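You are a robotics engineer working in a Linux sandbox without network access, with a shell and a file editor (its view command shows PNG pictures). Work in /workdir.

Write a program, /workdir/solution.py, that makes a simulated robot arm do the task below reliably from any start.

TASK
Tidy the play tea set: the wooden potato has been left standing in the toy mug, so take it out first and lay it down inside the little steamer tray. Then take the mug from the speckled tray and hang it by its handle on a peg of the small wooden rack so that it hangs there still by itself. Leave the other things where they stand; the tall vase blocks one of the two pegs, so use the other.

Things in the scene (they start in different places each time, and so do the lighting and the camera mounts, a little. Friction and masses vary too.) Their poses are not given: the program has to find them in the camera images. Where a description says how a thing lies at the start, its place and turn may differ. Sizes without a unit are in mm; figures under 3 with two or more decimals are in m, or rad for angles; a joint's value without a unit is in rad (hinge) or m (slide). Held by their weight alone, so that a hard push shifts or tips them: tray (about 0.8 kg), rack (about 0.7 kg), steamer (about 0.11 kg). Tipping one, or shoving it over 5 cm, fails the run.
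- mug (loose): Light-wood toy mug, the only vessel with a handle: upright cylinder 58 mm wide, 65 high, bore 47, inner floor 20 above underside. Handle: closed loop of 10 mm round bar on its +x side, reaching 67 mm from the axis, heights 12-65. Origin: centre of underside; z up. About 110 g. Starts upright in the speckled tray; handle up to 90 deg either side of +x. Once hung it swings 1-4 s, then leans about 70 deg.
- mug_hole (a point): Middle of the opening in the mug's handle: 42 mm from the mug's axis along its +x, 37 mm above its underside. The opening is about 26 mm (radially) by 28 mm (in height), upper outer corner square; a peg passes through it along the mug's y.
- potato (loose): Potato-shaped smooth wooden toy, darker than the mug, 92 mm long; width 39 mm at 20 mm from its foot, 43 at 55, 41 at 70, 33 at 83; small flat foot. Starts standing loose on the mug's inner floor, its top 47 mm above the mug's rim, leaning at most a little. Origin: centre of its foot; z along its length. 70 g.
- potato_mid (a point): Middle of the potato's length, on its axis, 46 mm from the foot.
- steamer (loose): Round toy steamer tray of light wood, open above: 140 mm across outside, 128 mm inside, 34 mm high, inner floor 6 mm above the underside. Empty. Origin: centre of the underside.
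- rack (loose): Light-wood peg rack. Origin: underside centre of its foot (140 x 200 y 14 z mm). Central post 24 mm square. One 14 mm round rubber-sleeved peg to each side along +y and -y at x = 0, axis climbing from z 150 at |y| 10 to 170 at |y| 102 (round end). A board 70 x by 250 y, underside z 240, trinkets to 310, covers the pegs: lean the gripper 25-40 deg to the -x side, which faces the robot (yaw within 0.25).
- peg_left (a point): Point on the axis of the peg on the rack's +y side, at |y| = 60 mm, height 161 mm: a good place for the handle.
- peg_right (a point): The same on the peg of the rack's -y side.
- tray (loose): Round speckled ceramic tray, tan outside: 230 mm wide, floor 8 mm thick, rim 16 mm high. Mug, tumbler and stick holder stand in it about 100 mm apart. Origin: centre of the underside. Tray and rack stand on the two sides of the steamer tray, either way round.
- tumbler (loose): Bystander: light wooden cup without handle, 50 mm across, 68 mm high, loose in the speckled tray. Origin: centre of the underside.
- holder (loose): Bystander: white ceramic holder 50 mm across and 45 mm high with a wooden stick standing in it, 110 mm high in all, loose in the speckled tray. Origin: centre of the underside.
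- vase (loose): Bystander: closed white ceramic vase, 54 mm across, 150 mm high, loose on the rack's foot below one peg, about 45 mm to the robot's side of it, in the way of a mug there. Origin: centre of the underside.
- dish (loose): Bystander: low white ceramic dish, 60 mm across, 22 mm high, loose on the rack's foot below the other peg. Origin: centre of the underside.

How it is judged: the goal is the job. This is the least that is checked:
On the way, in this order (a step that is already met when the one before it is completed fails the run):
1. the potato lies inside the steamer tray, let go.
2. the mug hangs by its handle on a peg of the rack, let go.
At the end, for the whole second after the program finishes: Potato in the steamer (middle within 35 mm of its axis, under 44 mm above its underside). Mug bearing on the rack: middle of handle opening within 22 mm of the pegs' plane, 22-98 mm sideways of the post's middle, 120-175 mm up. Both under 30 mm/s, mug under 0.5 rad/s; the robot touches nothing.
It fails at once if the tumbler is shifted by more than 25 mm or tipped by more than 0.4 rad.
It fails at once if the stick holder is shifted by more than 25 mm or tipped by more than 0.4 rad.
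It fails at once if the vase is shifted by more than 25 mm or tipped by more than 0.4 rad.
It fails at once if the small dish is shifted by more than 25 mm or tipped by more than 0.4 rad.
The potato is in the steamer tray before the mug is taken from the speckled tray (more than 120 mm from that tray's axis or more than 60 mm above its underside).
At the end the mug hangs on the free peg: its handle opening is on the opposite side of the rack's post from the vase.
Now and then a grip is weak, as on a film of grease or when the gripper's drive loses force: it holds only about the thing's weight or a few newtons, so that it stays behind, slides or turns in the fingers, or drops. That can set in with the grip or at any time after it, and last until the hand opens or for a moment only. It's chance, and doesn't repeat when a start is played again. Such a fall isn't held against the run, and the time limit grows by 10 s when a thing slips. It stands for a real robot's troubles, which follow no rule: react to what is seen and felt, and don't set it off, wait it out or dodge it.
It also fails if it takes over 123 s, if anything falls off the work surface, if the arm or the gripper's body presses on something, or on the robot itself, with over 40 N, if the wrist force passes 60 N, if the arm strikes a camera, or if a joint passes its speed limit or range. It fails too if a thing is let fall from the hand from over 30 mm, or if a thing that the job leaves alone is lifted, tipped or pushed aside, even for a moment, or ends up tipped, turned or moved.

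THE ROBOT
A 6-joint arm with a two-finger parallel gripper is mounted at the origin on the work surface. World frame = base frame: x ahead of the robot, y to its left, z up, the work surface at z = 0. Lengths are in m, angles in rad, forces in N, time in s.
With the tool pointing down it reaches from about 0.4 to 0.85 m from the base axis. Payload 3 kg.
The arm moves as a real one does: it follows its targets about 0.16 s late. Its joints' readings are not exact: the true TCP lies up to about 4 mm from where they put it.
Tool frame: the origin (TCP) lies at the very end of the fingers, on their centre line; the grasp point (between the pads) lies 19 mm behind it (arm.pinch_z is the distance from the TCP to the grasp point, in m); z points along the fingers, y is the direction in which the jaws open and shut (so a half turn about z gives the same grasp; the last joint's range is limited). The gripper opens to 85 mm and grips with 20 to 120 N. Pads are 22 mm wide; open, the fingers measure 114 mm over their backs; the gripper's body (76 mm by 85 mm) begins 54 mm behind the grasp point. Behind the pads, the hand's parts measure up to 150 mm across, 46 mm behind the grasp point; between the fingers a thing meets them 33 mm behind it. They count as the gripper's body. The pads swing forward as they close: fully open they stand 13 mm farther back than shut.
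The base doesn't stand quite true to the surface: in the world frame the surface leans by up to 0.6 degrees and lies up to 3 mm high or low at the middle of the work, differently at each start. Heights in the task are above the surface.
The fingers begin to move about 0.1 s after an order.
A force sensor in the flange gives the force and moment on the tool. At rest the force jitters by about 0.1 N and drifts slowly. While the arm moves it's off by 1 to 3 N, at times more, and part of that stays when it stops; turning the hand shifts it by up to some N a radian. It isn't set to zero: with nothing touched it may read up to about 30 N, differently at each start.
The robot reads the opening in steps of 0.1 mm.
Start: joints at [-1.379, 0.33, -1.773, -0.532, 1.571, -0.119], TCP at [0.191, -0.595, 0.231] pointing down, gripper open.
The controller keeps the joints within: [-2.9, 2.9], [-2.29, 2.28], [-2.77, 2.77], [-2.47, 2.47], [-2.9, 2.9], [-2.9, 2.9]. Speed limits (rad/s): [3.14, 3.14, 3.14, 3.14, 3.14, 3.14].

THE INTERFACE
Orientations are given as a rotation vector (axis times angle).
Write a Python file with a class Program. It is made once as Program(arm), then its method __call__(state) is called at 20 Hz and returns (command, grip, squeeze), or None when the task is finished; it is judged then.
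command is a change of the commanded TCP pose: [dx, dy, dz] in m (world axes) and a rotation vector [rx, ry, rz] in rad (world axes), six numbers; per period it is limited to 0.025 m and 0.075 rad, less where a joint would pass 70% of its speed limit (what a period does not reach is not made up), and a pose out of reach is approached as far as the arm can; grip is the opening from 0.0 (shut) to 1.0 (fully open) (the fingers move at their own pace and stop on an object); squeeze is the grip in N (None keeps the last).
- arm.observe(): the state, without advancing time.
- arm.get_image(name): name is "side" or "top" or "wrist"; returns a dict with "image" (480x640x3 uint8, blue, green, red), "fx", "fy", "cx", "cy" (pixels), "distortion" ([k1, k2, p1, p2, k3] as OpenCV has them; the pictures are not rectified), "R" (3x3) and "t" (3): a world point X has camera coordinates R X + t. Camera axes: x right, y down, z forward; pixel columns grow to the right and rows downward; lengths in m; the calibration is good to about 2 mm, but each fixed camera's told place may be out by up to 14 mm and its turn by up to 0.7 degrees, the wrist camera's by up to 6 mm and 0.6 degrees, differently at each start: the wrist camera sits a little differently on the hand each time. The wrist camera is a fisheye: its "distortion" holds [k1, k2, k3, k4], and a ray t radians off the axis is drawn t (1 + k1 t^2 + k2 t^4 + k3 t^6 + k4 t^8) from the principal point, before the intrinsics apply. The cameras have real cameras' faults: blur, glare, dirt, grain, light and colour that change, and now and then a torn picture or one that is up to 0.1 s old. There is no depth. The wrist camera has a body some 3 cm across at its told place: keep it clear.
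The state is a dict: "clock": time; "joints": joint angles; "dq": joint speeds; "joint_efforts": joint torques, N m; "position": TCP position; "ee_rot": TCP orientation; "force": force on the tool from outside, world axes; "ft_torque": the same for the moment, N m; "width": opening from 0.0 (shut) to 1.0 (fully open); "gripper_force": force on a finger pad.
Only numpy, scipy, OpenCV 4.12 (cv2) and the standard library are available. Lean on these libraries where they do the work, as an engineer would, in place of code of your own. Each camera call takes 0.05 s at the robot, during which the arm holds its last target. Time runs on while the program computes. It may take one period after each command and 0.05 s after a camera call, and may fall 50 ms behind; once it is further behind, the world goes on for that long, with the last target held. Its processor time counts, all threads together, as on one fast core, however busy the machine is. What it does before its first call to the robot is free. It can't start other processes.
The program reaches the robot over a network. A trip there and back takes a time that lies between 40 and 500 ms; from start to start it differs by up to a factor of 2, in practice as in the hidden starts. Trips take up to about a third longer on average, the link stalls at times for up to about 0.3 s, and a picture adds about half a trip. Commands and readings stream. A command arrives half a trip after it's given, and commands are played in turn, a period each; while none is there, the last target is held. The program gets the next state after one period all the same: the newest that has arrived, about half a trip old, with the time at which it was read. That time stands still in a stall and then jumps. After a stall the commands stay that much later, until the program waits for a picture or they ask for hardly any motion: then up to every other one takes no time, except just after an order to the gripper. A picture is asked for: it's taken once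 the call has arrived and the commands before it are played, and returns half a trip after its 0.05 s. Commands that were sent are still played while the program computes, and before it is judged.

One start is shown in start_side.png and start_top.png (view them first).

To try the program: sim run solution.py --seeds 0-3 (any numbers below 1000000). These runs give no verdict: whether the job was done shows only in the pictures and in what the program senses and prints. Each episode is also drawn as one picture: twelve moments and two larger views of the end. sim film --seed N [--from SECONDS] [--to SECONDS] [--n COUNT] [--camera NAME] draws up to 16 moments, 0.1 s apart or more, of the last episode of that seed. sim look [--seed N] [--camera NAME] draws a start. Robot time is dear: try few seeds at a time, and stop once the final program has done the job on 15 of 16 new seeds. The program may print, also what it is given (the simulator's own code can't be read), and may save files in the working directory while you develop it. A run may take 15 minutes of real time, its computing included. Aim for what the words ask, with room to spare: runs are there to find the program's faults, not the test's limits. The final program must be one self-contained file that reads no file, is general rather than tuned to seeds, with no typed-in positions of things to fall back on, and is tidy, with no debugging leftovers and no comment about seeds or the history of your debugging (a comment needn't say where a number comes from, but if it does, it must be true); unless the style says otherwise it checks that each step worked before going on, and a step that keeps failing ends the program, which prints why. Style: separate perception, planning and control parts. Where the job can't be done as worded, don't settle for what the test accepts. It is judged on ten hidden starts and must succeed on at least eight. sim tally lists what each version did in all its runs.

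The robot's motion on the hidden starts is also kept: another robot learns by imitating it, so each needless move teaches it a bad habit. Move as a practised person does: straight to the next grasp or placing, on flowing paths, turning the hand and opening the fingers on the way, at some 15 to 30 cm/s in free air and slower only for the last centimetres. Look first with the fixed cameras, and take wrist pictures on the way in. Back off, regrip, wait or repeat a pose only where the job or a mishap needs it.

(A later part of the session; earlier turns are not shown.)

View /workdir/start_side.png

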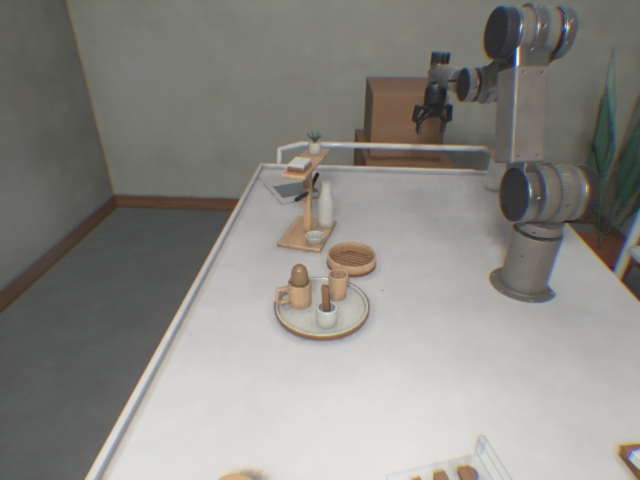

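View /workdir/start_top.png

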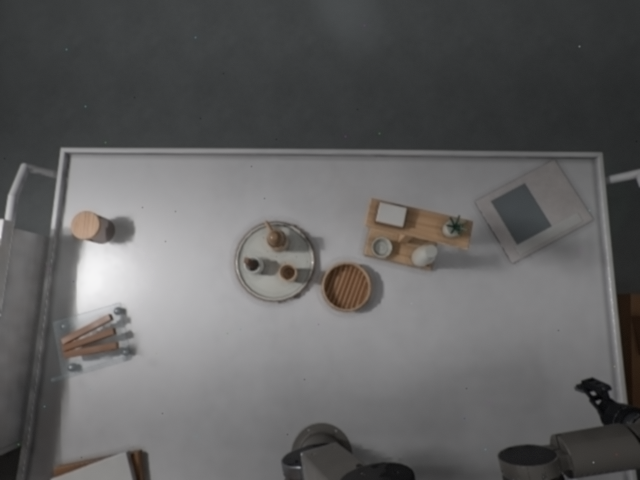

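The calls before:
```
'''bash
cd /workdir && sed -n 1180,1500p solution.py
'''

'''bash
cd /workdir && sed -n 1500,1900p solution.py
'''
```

```text
        parts = np.vstack([moved_spheres(hand @ held, POTATO_SPHERES),
                           moved_spheres(hand, hand_spheres(POTATO_RELEASE, self.camera))])
        hand[2, 3] += steamer[2, 3] + STEAMER_FLOOR + SET_DOWN_GAP - (parts[:, 2] - parts[:, 3]).min()
        return stance_of(hand)

    def potato_placings(self, held, bearings):
        """Stances that hold the potato just above the steamer's floor, each with a cost in seconds.

        Lying flat costs least, and so does a camera above the hand, which sees the potato lengthwise.
        """
        flat = wrap(2 * np.arctan2(held[2, 2], held[0, 2])) / 2
        tilts = np.unique(np.clip(flat * np.array([1, 0.85]), -MOST_TILT, MOST_TILT))
        stances, costs = [], []
        for tilt, towards in product(tilts, bearings):
            hand = leaning(towards, abs(tilt), tilt > 0)
            stances.append(self.over_steamer_floor(hand, held))
            costs.append(2.5 * abs((hand @ held)[2, 2]) + 0.4 * (tilt < 0))
        stances = np.array(stances)
        ignore = ("steamer floor", "potato", "table")
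        costs += crowding(self.clearance(stances, POTATO_RELEASE, None, ignore), 0.005)
        costs += crowding(self.clearance(stances, POTATO_RELEASE, None, (*ignore[:2], "steamer")), 0.012)
        costs += crowding(self.clearance(shifted(stances, PLACE_HOVER * UP), POTATO_RELEASE, ("potato", held)), 0.022)
        for lift in (0, PLACE_HOVER):
            room = self.clearance(shifted(stances, lift * UP), POTATO_RELEASE, None, (*ignore, "steamer", "tray"))
            costs += crowding(room, 0.028) / 2
        return stances, costs

    def choose_potato_moves(self, now):
        """The grasp, its batch and the placing of the potato that together take the least time and leave room."""
        potato, groups = self.scene["potato"], []
        for batch in self.standing_potato_grasps() if abs(potato[2, 2]) > 0.85 else self.lying_potato_grasps():
            grasps, gap = batch.stances.reshape(-1, 6), batch.opening
            back = backward(grasps)
            close = [self.clearance(shifted(grasps, away * back), gap, None, ("potato",)) for away in (0, 0.02)]
            costs = travel_time(now, grasps) + crowding(np.minimum(*close), 0.003)
            costs += crowding(self.clearance(grasps, gap, None, ("potato", "mug", *FLOORS)), 0.022)
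            costs += crowding(self.clearance(shifted(grasps, POTATO_HOVER * back), gap), 0.035)
            costs += crowding(self.clearance(shifted(grasps, 0.08 * UP), gap, None, ("potato",)), 0.022)
            costs = costs.reshape(len(batch.costs), -1) + batch.costs[:, None]
            groups += [(cost, stances, batch) for cost, stances in zip(costs, batch.stances)]

        onward, options = self.mug_grasp(0.0), []
        for costs, grasps, batch in sorted(groups, key=lambda group: group[0].min())[:12]:
            placings, placing_costs = self.potato_placings(np.linalg.inv(stance_pose(grasps[0])) @ potato, BEARINGS)
            placing_costs += travel_time(placings, onward)
            total = costs[:, None] + travel_time(grasps[:, None], placings) + placing_costs
            i, j = np.unravel_index(np.argmin(total), total.shape)
            options.append((-total[i, j], grasps[i], batch, placings[j]))
        score, *moves = best_of(options)
        if -score > IMPOSSIBLE:
            raise Failure("no way is found to move the potato without touching something")
        return moves

    def choose_placing(self, held, now):
        """The best placing for the potato as it is really held."""
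        bearing = np.arctan2(-now[3], now[4])
        placings, costs = self.potato_placings(held, bearing + BEARINGS)
        costs += 2 * travel_time(now, placings)
        if costs.min() > IMPOSSIBLE:
            raise Failure("no way is found to lay the potato in the steamer")
        return placings[np.argmin(costs)]

    def mug_grasp(self, twist):
        """The stance that grips a standing mug's body from above, turned by twist from the handle's direction."""
        mug = self.scene["mug"]
        middle = make_pose(transform(mug, MUG_MIDDLE), (heading(mug) + twist) * UP)
        return stance_of(middle @ make_pose([-0.003, 0, 0.0015], POINTING_DOWN.as_rotvec()))

    def on_peg(self, held, attitude, distance):
        """The stance that centres the handle's opening on the free peg's axis.

        attitude is the hand's lean towards the robot, and a roll and a yaw that bring its body round towards the post.
        """
        rack, side = self.scene["rack"], self.scene.free_side
        lean, roll, yaw = attitude
        turn = Rotation.from_euler("yxz", [-lean, side * roll, side * yaw])
        twist = np.arctan(-held[0, 1] / held[1, 1])
        hand = rack @ make_pose(rotvec=turn.as_rotvec()) @ stance_pose([0, 0, 0, 0, 0, twist])
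        return stance_of(placed(hand, transform(held, MUG_HOLE), peg_frame(rack, side, distance)[:3, 3]))

    def choose_attitude(self, held):
        """The merit, the room and the attitude of the best way to hold the hand at the peg.

        A plain lean towards the robot is preferred. With the rack close to the base the joints don't allow enough
        of it; the hand then comes in askew or, failing that, leans the other way from behind the rack.
        """
        options, ways = [], ((1.5, [(0, 0)], 0, 0.014), (3, ASKEW, 0, 0.009), (5, FROM_BEHIND, 0.008, 0))
        for step, skews, handicap, enough in ways:
            attitudes = np.array([(lean, *skew) for lean in np.radians(np.arange(25, 41, step)) for skew in skews])
            entry, end = (np.array([self.on_peg(held, one, out) for one in attitudes]) for out in (STAND_OFF, HANG_AT))
            stances = np.vstack([*np.linspace(entry, end, 4), shifted(end, WITHDRAWAL * backward(end))])
            room, spare = np.reshape(self.margins(stances, MUG_RELEASE, None, ("mug",)), (2, -1, len(end))).min(1)
            room -= spare < 0
            merit = np.minimum(room, 0.02) - 0.2 * np.maximum(0.04 - spare, 0) - handicap
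            options += zip(merit + np.abs(np.sin(attitudes)) @ [0.006, -0.004, -0.008], room, attitudes)
            if best_of(options)[0] > enough:
                break
        return best_of(options)

    def choose_peg_look(self, held, start):
        """A stance on the way in from which the wrist camera sees the peg past the board."""
        rack, side = self.scene["rack"], self.scene.free_side
        *_, attitude = self.choose_attitude(held)
        entry, ahead = self.on_peg(held, attitude, STAND_OFF), rack[:3, 0] * np.sign(np.cos(attitude[2]))
        peg = np.array([peg_frame(rack, side, distance)[:3, 3] for distance in np.linspace(0.05, 0.105, 8)])
        stances, costs = [], []
        for distance, back, less in product((0.13, 0.15, 0.17, 0.19), (0, 0.025, 0.05, 0.075), (0, 0.12, 0.24, 0.4)):
            stances.append(shifted(self.on_peg(held, attitude - [less, 0, 0], distance), -back * ahead))
            eye = transform(stance_pose(stances[-1]), self.camera)
            costs.append(hidden_by([(BOARD, rack)], eye + 0.012 * ahead, peg).mean())
        stances = np.array(stances)
        costs += travel_time(start, stances) + travel_time(stances, entry)
        costs += crowding(self.clearance(stances, MUG_WIDTH, ("mug", held)), 0.028)
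        return stances[np.argmin(costs)]

    def choose_twist(self):
        """Square to the handle, unless a twist gives the camera or the fingers more room."""
        options = []
        for twist in (0.0, 0.3, -0.3, 0.55, -0.55):
            grasp = self.mug_grasp(twist)
            merit, *_ = self.choose_attitude(np.linalg.inv(stance_pose(grasp)) @ self.scene["mug"])
            descent = line(shifted(grasp, MUG_HOVER * UP), grasp)[::8]
            room = self.clearance(descent, MUG_OPENING, None, ("mug", "potato")).min()
            options.append((merit + 2 * min(room, 0.012) - 0.012 * abs(twist), twist, room))
            if merit > 0.02 and room > 0.012:
                break
        _, twist, room = best_of(options)
        if room < -0.002:
            raise Failure("the mug cannot be gripped without touching something")
        return twist

    def choose_fallen_mug_grasp(self, now):
        """A grip across a lying mug with a corner of the pads, leaning to one end so that it can be stood up."""
        mug = self.scene["mug"]
        mouth = np.arctan2(mug[1, 2], mug[0, 2])
        grasps = []
        for (end, height), tilt, above in product(((0, 0.041), (np.pi, 0.03)), np.radians([35, 45]), (1, 0)):
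            corner = [-0.011 if above else 0.011, 0, -pad_setback(MUG_WIDTH)]
            point = transform(mug, height * UP) - 0.011 * UP
            grasps.append(stance_of(placed(leaning(mouth + end, tilt, above), corner, point)))
        grasps = np.array(grasps)
        costs = travel_time(now, grasps) + np.repeat([0, 1.5], 4)
        costs += crowding(self.clearance(grasps, JAW_SPAN, None, ("mug",)), 0.012)
        costs += crowding(self.clearance(shifted(grasps, MUG_HOVER * backward(grasps)), JAW_SPAN), 0.02)
        if costs.min() > IMPOSSIBLE:
            raise Failure("the fallen mug cannot be gripped without touching something")
        return grasps[np.argmin(costs)]

    def choose_set_down(self, held, now):
        """A stance that stands the held mug on a free piece of the table, on whichever end is lower in the hand."""
        end = make_pose() if held[2, 2] < 0 else make_pose([0, 0, 0.065], [np.pi, 0, 0])
        spots = now[:2] + np.array(list(product(np.linspace(-0.2, 0.2, 9), repeat=2)))
        work_span = max(abs(self.scene[name][1, 3]) for name in ("rack", "tray")) + 0.08
        spots = spots[(abs(np.linalg.norm(spots, axis=1) - 0.55) < 0.17) & (abs(spots[:, 1]) < work_span)]
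        height = self.scene["table"][2, 3] + SET_DOWN_GAP
        stands = [make_pose([*spot, height], (np.arctan2(spot[1], spot[0]) + yaw) * UP)
                  for spot in spots for yaw in np.linspace(-2, 2, 9)]
        stances = np.array([stance_of(stand @ end @ np.linalg.inv(held)) for stand in stands])
        regrasps = np.array([stance_of(stand @ make_pose(0.031 * UP, POINTING_DOWN.as_rotvec())) for stand in stands])
        costs = 2 * travel_time(now, stances) + travel_time(stances, regrasps)
        costs += crowding(self.clearance(stances, JAW_SPAN, ("mug", held), ("table",)), 0.03)
        costs += crowding(self.clearance(stances, JAW_SPAN, None, ("mug",)), 0.01)
        costs += crowding(self.clearance(shifted(stances, PLACE_HOVER * UP), JAW_SPAN, ("mug", held)), 0.025)
        costs += crowding(self.clearance(regrasps, MUG_OPENING, None, ("mug",)), 0.025)
        if costs.min() > IMPOSSIBLE:
            raise Failure("no free place is found to stand the mug on")
        return stances[np.argmin(costs)]

    def choose_view(self, place, now):
        """A stance from which the wrist camera looks down on a place."""
        bearing = np.arctan2(place[1], place[0])
        stances = np.array([stance_of(placed(stance_pose([0, 0, 0, 0, -lean, bearing + yaw]), [0.02, 0, away], place))
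                            for away in (0.16, 0.21) for lean in (0, 0.35) for yaw in np.linspace(-2.4, 2.4, 7)])
        costs = travel_time(now, stances) + 5 * stances[:, 2] + crowding(self.clearance(stances, JAW_SPAN), 0.035)
        for k, stance in enumerate(stances):
            eye = transform(stance_pose(stance), self.camera)
            costs[k] += 5 * hidden_by([(RACK, self.scene["rack"])], eye, place[None] + 0.03 * UP)[0]
        return stances[np.argmin(costs)] if costs.min() < IMPOSSIBLE else None


def crowding(clearance, wanted):
    """A cost, in seconds of travel, for having less room than wanted."""
    return 4 * np.maximum(1 - clearance / wanted, 0) + IMPOSSIBLE * (clearance < 0)


def travel_time(start, goal):
    return np.linalg.norm((goal - start) / np.repeat([FREE_SPEED, TURN_SPEED], 3), axis=-1)


def line(start, goal):
    return np.linspace(start, goal, 1 + int(np.ceil(np.linalg.norm((goal - start)[:3]) / 0.002 - 1e-6)))


def timed(path, leaving=(0.0, FREE_SPEED), arriving=(0.0, FREE_SPEED)):
    """The path as one stance per period. leaving and arriving are (length, speed) of slow pieces at its ends."""
    step = np.diff(path, axis=0)
    length = np.linalg.norm(step[:, :3], axis=1)
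    covered = np.cumsum(length)
    speed = np.full(len(step), FREE_SPEED)
    for distance, (slow_length, slow_speed) in ((covered, leaving), (covered[-1] - covered, arriving)):
        speed = np.minimum(speed, np.sqrt(slow_speed ** 2 + 1.6 * np.maximum(distance - slow_length, 0)))
    curvature = np.linalg.norm(np.gradient(unit(step[:, :3]), axis=0), axis=1) / (length + 1e-9)
    speed = np.minimum(speed, minimum_filter1d(np.sqrt(SIDE_ACCELERATION / np.clip(curvature, 1, 300)), 5))
    joint_step = np.abs(np.diff(solve_arm(path)[0], axis=0)).max(1)
    duration = np.max([length / speed, np.linalg.norm(step[:, 3:], axis=1) / TURN_SPEED, joint_step / JOINT_SPEED], 0)
    times = np.r_[0, np.cumsum(duration + 1e-9)]
    ticks = int(np.ceil(times[-1] / PERIOD))
    progress = np.interp(np.linspace(0, times[-1], ticks + 1), times, np.arange(len(path)))
    for window in (int(RAMP_TIME / PERIOD) - 1, 3):
        progress = np.convolve(np.pad(progress, window - 1, "edge"), np.ones(window) / window, "valid")
    return np.stack([np.interp(progress[1:], np.arange(len(path)), column) for column in path.T], 1)


# ======================================================================================
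# Control
# ======================================================================================

POTATO_SQUEEZE, MUG_SQUEEZE, FIRM_SQUEEZE = 40.0, 45.0, 70.0
BUMP_FORCE = 14.0
EMPTY_GAP = 0.018
SETTLE_TICKS = 6


class Mishap(Exception):
    """Something went wrong that another try may mend."""


class Robot:
    """Streams stances and gripper orders. Methods that take time are generators of commands."""

    def __init__(self, arm, state):
        self.arm, self.state = arm, state
        self.target = stance_of(self.hand)
        self.opening, self.squeeze = JAW_SPAN, POTATO_SQUEEZE
        self.grip_gap = None
        self.last_held_at = self.hand
        self.camera = None

    @property
    def hand(self):
        return make_pose(self.state["position"], self.state["ee_rot"])

    @property
    def gap(self):
        return self.state["width"] * JAW_SPAN

    @property
    def holding(self):
        return self.grip_gap is not None and self.gap >= EMPTY_GAP

    @property
    def emptied(self):
        """Whether the fingers have fallen shut since they gripped something."""
        return self.grip_gap is not None and self.gap < EMPTY_GAP

    def update(self, state):
        """Take in a reading; a grip that is felt to weaken is tightened."""
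        self.state = state
        if self.holding:
            if self.gap > self.grip_gap - 0.005:
                self.last_held_at = self.hand
            if state["gripper_force"] < 0.7 * self.squeeze:
                self.squeeze = FIRM_SQUEEZE

    def command(self, stance):
        turn = stance_rotation(stance) * stance_rotation(self.target).inv()
        change = np.r_[stance[:3] - self.target[:3], turn.as_rotvec()]
        self.target = stance
        return change, self.opening / JAW_SPAN, self.squeeze

    def hold(self, ticks):
        for _ in range(ticks):
            yield self.command(self.target)

    def follow(self, path, opening=None, guarded=False, **pace):
        """Move along a path, setting the fingers once under way. Brake if the load is lost; go back on a bump."""
        stances, forces = timed(path, **pace), []
        for tick, stance in enumerate(stances):
            if opening is not None and np.linalg.norm(stance[:3] - path[0, :3]) > 0.04:
                self.opening = opening
            yield self.command(stance)
            forces.append(self.state["force"])
            if self.emptied:
                yield from self._brake(stances[tick:])
                raise Mishap("it slipped out of the fingers")
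            if guarded and min(np.linalg.norm(force - forces[-10:][0]) for force in forces[-2:]) > BUMP_FORCE:
                for earlier in stances[tick::-1]:
                    yield self.command(earlier)
                raise Mishap("the hand bumped into something")
        if opening is not None:
            self.opening = opening

    def _brake(self, stances):
        ticks = np.arange(len(stances))
        for progress in np.cumsum([0.8, 0.6, 0.4, 0.2]):
            yield self.command(np.array([np.interp(progress, ticks, column) for column in stances.T]))

    def look(self, settle=SETTLE_TICKS):
        """A wrist view, taken once the arm has caught up with its target."""
        yield from self.hold(settle)
        view = View(self.arm.get_image("wrist"))
        self.update(self.arm.observe())
        if self.emptied:
            raise Mishap("it slipped out of the fingers")
        return self.camera.correct(view, self.gap)

    def close(self, squeeze):
        yield from self.hold(2)
        self.opening, self.squeeze = 0.0, squeeze
        yield from self.hold(1)

    def confirm_grip(self, width):
        """Go on as soon as the fingers are felt to press on something of about that width."""
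        touched = np.inf
        for _ in range(40):
            yield from self.hold(1)
            if self.gap < width - 0.009:
                raise Mishap("the fingers closed on nothing")
            if self.gap < width + 0.004:
                if self.state["gripper_force"] > 0.5 * self.squeeze:
                    self.grip_gap, self.last_held_at = self.gap, self.hand
```

```text
                    self.grip_gap, self.last_held_at = self.gap, self.hand
                    return
                touched = min(touched, self.state["clock"])
                if self.state["clock"] > touched + 0.3:
                    raise Mishap("the grip is weak")
        raise Mishap("the fingers did not close on it")

    def release(self, opening):
        yield from self.hold(2)
        self.opening, self.grip_gap = opening, None
        yield from self.hold(4)


# ======================================================================================
# The task
# ======================================================================================

NO_STEP = np.zeros(3)
TRIES = 6


class Task:
    """The steps of the job. A step that meets a Mishap is taken up again from the state it left."""

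    def __init__(self, arm, state):
        self.robot = robot = Robot(arm, state)
        self.scene = self.insist(lambda: Scene(View(arm.get_image("top")), View(arm.get_image("side"))))
        robot.camera = self.insist(lambda: WristCamera(View(arm.get_image("wrist")), robot.hand))
        self.planner = Planner(self.scene, robot.camera.told[:3, 3])
        self.sees = Checks(self.scene)
        self.held, self.slides = None, 0

    @staticmethod
    def insist(measure):
        """Repeat a measurement that a poor picture has spoilt."""
        for _ in range(TRIES - 1):
            with suppress(Failure):
                return measure()
        return measure()

    def run(self):
        yield from self.persist("potato", self.lay_potato, self.recover_potato)
        yield from self.persist("mug", self.hang_mug, self.recover_mug)
        print("Done: the potato lies in the steamer and the mug hangs on the free peg.")

    def persist(self, name, step, recover):
        for attempt in range(TRIES):
            try:
                done = attempt > 0 and not self.robot.holding and (yield from recover())
                if not done:
                    yield from step()
                return
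            except Mishap as mishap:
                print(f"Trouble with the {name}: {mishap}.")
        raise Failure(f"moving the {name} keeps failing")

    def move(self, goal, leave=NO_STEP, arrive=NO_STEP, load=None, ignore=(), room=ROOM, **how):
        """Plan a path and follow it. load is the name of the thing in the hand."""
        robot = self.robot
        if travel_time(robot.target, goal) < 0.002:
            return
        gap = robot.grip_gap or max(robot.opening, how.get("opening", 0))
        path = self.planner.route(robot.target, goal, leave, arrive, gap, load and (load, self.held), ignore, room)
        yield from robot.follow(path, **how)

    def rise_if_low(self):
        """A first straight piece upward, for a hand whose fingers are down among things."""
        return 0.035 * UP * (self.robot.target[2] < self.scene["table"][2, 3] + 0.085)

    def measure(self, check, complaint, *given):
        """Look with the wrist camera until check(view, *given) gives something."""
        for settle in (SETTLE_TICKS, 0, 0):
            found = check((yield from self.robot.look(settle)), *given)
            if found:
                return found
        raise Mishap(complaint)

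    def note_grasp(self, name, grasp):
        self.held, self.slides = np.linalg.inv(stance_pose(grasp)) @ self.scene[name], 0

    def note_held(self, fit, point, tolerance):
        """Keep where a fit puts the load in the hand, and count the looks running at which a point of it had moved."""
        was, self.held = self.held, np.linalg.inv(fit.view.hand) @ fit.pose
        moved = np.linalg.norm(transform(self.held, point) - transform(was, point)) > tolerance
        self.slides = self.slides + 1 if moved else 0

    def withdraw(self):
        target = self.robot.target
        yield from self.robot.follow(line(target, shifted(target, WITHDRAWAL * backward(target))), leaving=(0.02, 0.12))

    # ---- the potato ----

    def lay_potato(self):
        """A potato that has turned in the fingers is swung flat again; the second time it is set down as it hangs."""
        robot, planner, scene = self.robot, self.planner, self.scene
        if not robot.holding:
            yield from self.fetch_potato()
        fit = yield from self.measure(self.sees.potato_over_steamer, "it is not seen in the hand", self.held)
        self.note_held(fit, [0, 0, 0], 0.022)
        if self.slides > 1:
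            placing = planner.over_steamer_floor(stance_pose(robot.target), self.held)
        else:
            placing = planner.choose_placing(self.held, robot.target)
        if self.slides == 1:
            yield from self.move(shifted(placing, PLACE_HOVER * UP), load="potato")
            raise Mishap("it has turned in the fingers")
        scene["potato"] = make_pose(-SET_DOWN_GAP * UP) @ stance_pose(placing) @ self.held
        yield from self.move(placing, arrive=0.03 * UP, load="potato", room=0.008, guarded=True, arriving=(0.015, 0.06))
        yield from robot.release(POTATO_RELEASE)
        yield from self.measure(self.sees.potato_laid, "it is not seen lying in the steamer")

    def fetch_potato(self):
        """Take the potato and bring it over the steamer."""
        robot, planner, scene = self.robot, self.planner, self.scene
        grasp, batch, placing = planner.choose_potato_moves(robot.target)
        on_axis = transform(np.linalg.inv(scene["potato"]), grasp[:3]) * UP
        aim = transform(scene["potato"], on_axis)
        yield from self.move(shifted(grasp, POTATO_HOVER * backward(grasp)), self.rise_if_low(),
                             room=ROOM if scene.known else 0.045, opening=batch.opening)
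        yield from self.measure(self.sees.potato_ahead, "it is not seen where it was expected")

        grasp = shifted(grasp, transform(scene["potato"], on_axis) - aim)
        self.note_grasp("potato", grasp)
        yield from self.move(grasp, arrive=0.03 * backward(grasp), ignore=("potato",), room=0.012,
                             guarded=True, arriving=(0.015, 0.08))
        yield from robot.close(POTATO_SQUEEZE)
        above = shifted(planner.choose_placing(self.held, placing), PLACE_HOVER * UP)
        carry = planner.route(grasp, above, 0.055 * UP, NO_STEP, batch.width, ("potato", self.held))
        yield from robot.confirm_grip(batch.width)
        yield from robot.follow(carry, leaving=(0.03, 0.12))

    def recover_potato(self):
        """Find the potato again; True if it has come to lie in the steamer."""
        if "potato" not in self.scene.known:
            return False
        found = yield from self.search("potato", POTATO_OPENING)
        return found and self.scene.in_steamer(self.scene["potato"])

    # ---- the mug ----

    def hang_mug(self):
        """A mug that keeps sliding in the fingers, or has turned too far, is set down and gripped anew."""
        robot, planner = self.robot, self.planner
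        if robot.holding and self.slides and (self.slides > 1 or planner.choose_attitude(self.held)[1] < 0.004):
            yield from self.set_mug_down()
        if robot.holding:
            yield from self.move(planner.choose_peg_look(self.held, robot.target), load="mug", room=0.012)
        else:
            if abs(self.scene["mug"][2, 2]) < 0.9:
                yield from self.stand_mug_up()
            yield from self.fetch_mug()
        yield from self.thread_handle()
        if not (yield from self.leave_mug_on_peg()):
            raise Mishap("it is not seen hanging")

    def fetch_mug(self):
        """Take the mug and bring it to where the wrist camera sees the free peg."""
        robot, planner = self.robot, self.planner
        hover = shifted(planner.mug_grasp(planner.choose_twist()), MUG_HOVER * UP)
        yield from self.move(hover, self.rise_if_low(), ignore=("potato",), opening=MUG_OPENING, leaving=(0.015, 0.12))
        yield from self.measure(self.sees.mug_ahead, "it is not seen where it was expected")

        grasp = planner.mug_grasp(planner.choose_twist())
        self.note_grasp("mug", grasp)
        yield from self.move(grasp, arrive=0.04 * UP, ignore=("mug",), room=0.01, guarded=True, arriving=(0.015, 0.08))
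        self.scene.mug_touched = True
        yield from robot.close(MUG_SQUEEZE)
        look = planner.choose_peg_look(self.held, grasp)
        carry = planner.route(grasp, look, 0.02 * UP, NO_STEP, MUG_WIDTH, ("mug", self.held))
        yield from robot.confirm_grip(MUG_WIDTH)
        yield from robot.follow(carry, leaving=(0.01, 0.12))

    def thread_handle(self):
        """Slide the handle onto the peg, sinking a little at the end to shorten its drop, and see that it is on."""
        robot, planner, scene = self.robot, self.planner, self.scene
        fit = yield from self.measure(self.sees.mug_at_rack, "it is not seen together with the rack", self.held)
        self.note_held(fit, MUG_HOLE, 0.006)
        if self.slides:
            raise Mishap("it has slid in the fingers")
        if self.sees.vase_below_peg(fit):
            scene.free_side *= -1
            raise Mishap("the vase blocks this peg")

        _, room, attitude = planner.choose_attitude(self.held)
        if room < 0:
            yield from self.set_mug_down()
            raise Failure("the hand cannot reach the free peg without touching the rack")
        entry, end = (planner.on_peg(self.held, attitude, distance) for distance in (STAND_OFF, HANG_AT))
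        way_in = planner.route(robot.target, end, NO_STEP, (entry - end)[:3], MUG_WIDTH, ("mug", self.held), room=0.012)
        way_in[:, 2] -= 0.002 * np.clip(1 - np.linalg.norm((way_in - end)[:, :3], axis=1) / 0.02, 0, 1)
        scene["mug"] = stance_pose(end) @ self.held
        yield from robot.follow(way_in, guarded=True, arriving=(0.055, 0.07))
        try:
            yield from self.measure(self.sees.mug_on_peg, "its handle is not seen on the peg", self.held)
        except Mishap:
            if robot.holding:
                yield from robot.follow(way_in[::-1], leaving=(0.055, 0.07))
            raise

    def leave_mug_on_peg(self):
        """Let go and draw back. True once the mug is seen hanging and its outline stays put; False if it is not there.

        The pauses between pictures are uneven, so that a swing cannot keep step with them.
        """
        yield from self.robot.release(MUG_RELEASE)
        yield from self.withdraw()
        fit, calm, unseen = None, 0, 0
        for count in range(30):
            view = yield from self.robot.look(5 - 2 * (count % 3))
            calm = calm + 1 if fit and outline_shift(fit, view) < 1.0 else 0
            if calm == 3:
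                return True
            fit = find_hanging(view, self.scene)
            unseen = 0 if fit else unseen + 1
            if unseen == 6:
                return False
        raise Failure("the mug does not come to rest")

    def stand_mug_up(self):
        robot, planner = self.robot, self.planner
        grasp = planner.choose_fallen_mug_grasp(robot.target)
        robot.opening = JAW_SPAN
        yield from self.move(shifted(grasp, MUG_HOVER * backward(grasp)), self.rise_if_low())
        yield from self.measure(self.scene.refine_fallen, "it is not seen where it fell", "mug", MUG)

        grasp = planner.choose_fallen_mug_grasp(robot.target)
        self.note_grasp("mug", grasp)
        yield from self.move(grasp, arrive=0.05 * backward(grasp), ignore=("mug",), room=0.012,
                             guarded=True, arriving=(0.02, 0.07))
        yield from robot.close(MUG_SQUEEZE)
        yield from robot.confirm_grip(MUG_WIDTH)
        yield from self.set_mug_down(0.04 * UP)

    def set_mug_down(self, leave=NO_STEP):
        robot, planner = self.robot, self.planner
        stance = planner.choose_set_down(self.held, robot.target)
        yield from self.move(shifted(stance, PLACE_HOVER * UP), leave, load="mug")
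        fit = find_in_hand((yield from robot.look()), MUG, self.held)
        if fit.good:
            self.note_held(fit, MUG_MIDDLE, 0.006)
            stance = planner.choose_set_down(self.held, stance)
        self.scene["mug"] = make_pose(-SET_DOWN_GAP * UP) @ stance_pose(stance) @ self.held
        yield from self.move(stance, arrive=0.03 * UP, load="mug", room=0.01, guarded=True, arriving=(0.015, 0.05))
        yield from robot.release(JAW_SPAN)
        yield from self.withdraw()

    def recover_mug(self):
        """Find the mug again; True if it has come to hang on the peg."""
        robot, scene = self.robot, self.scene
        if robot.emptied:
            across, out = scene.off_peg(robot.last_held_at @ self.held)
            if across < 0.02 and 0 < out < 0.115 and (yield from self.leave_mug_on_peg()):
                return True
        yield from self.search("mug", MUG_OPENING)
        return False

    # ---- finding a thing again ----

    def search(self, name, opening):
        """Open the hand and find a thing again. False if it is taken to be still where it was."""
        robot, scene = self.robot, self.scene
        place = scene.middle(name)
        lost_at = (robot.last_held_at if robot.emptied else robot.hand)[:3, 3]
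        across, above = np.linalg.norm((lost_at - place)[:2]), lost_at[2] - place[2]
        stayed = robot.opening == 0 and across < 0.035 and above < 0.09 and place[2] < 0.09
        likely = lost_at + 0.4 * (robot.target[:3] - lost_at) if robot.emptied else place
        if robot.opening == 0:
            yield from robot.release(opening)
        if stayed and not (name == "potato" and scene.in_steamer(scene[name])):
            return False

        scene.lost = name
        if (yield from self.inspect(name, likely)):
            return True
        other = scene.middle("potato" if name == "mug" else "mug")
        for aside in (0.0, 0.6, -0.6):
            if aside:
                bearing = np.arctan2(lost_at[1], lost_at[0]) + aside
                yield from self.move(np.array([0.4 * np.cos(bearing), 0.4 * np.sin(bearing), 0.3, 0, 0, bearing]))
                yield from robot.hold(SETTLE_TICKS)
            for spot in scene.new_wood(View(robot.arm.get_image("top")), lost_at, other):
                if (yield from self.inspect(name, spot)):
                    return True
        if name == "potato" and scene.potato_in_mug():
            scene.lost = None
            return False
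        raise Failure(f"the {name} is not found again")

    def inspect(self, name, place):
        """Look down on a place; True if the thing is found."""
        robot, scene = self.robot, self.scene
        stance = self.planner.choose_view(np.r_[place[:2], scene.floor_under(place)], robot.target)
        if stance is None:
            return False
        yield from self.move(stance, self.rise_if_low())
        return self.sees.fallen((yield from robot.look()), name, place)


class Program:
    def __init__(self, arm):
        self.arm = arm
        self.task = self.steps = None

    def __call__(self, state):
        try:
            if self.task is None:
                self.task = Task(self.arm, state)
                self.steps = self.task.run()
            self.task.robot.update(state)
            return next(self.steps, None)
        except Failure as reason:
            print(f"Stopped: {reason}.")
            return None
```

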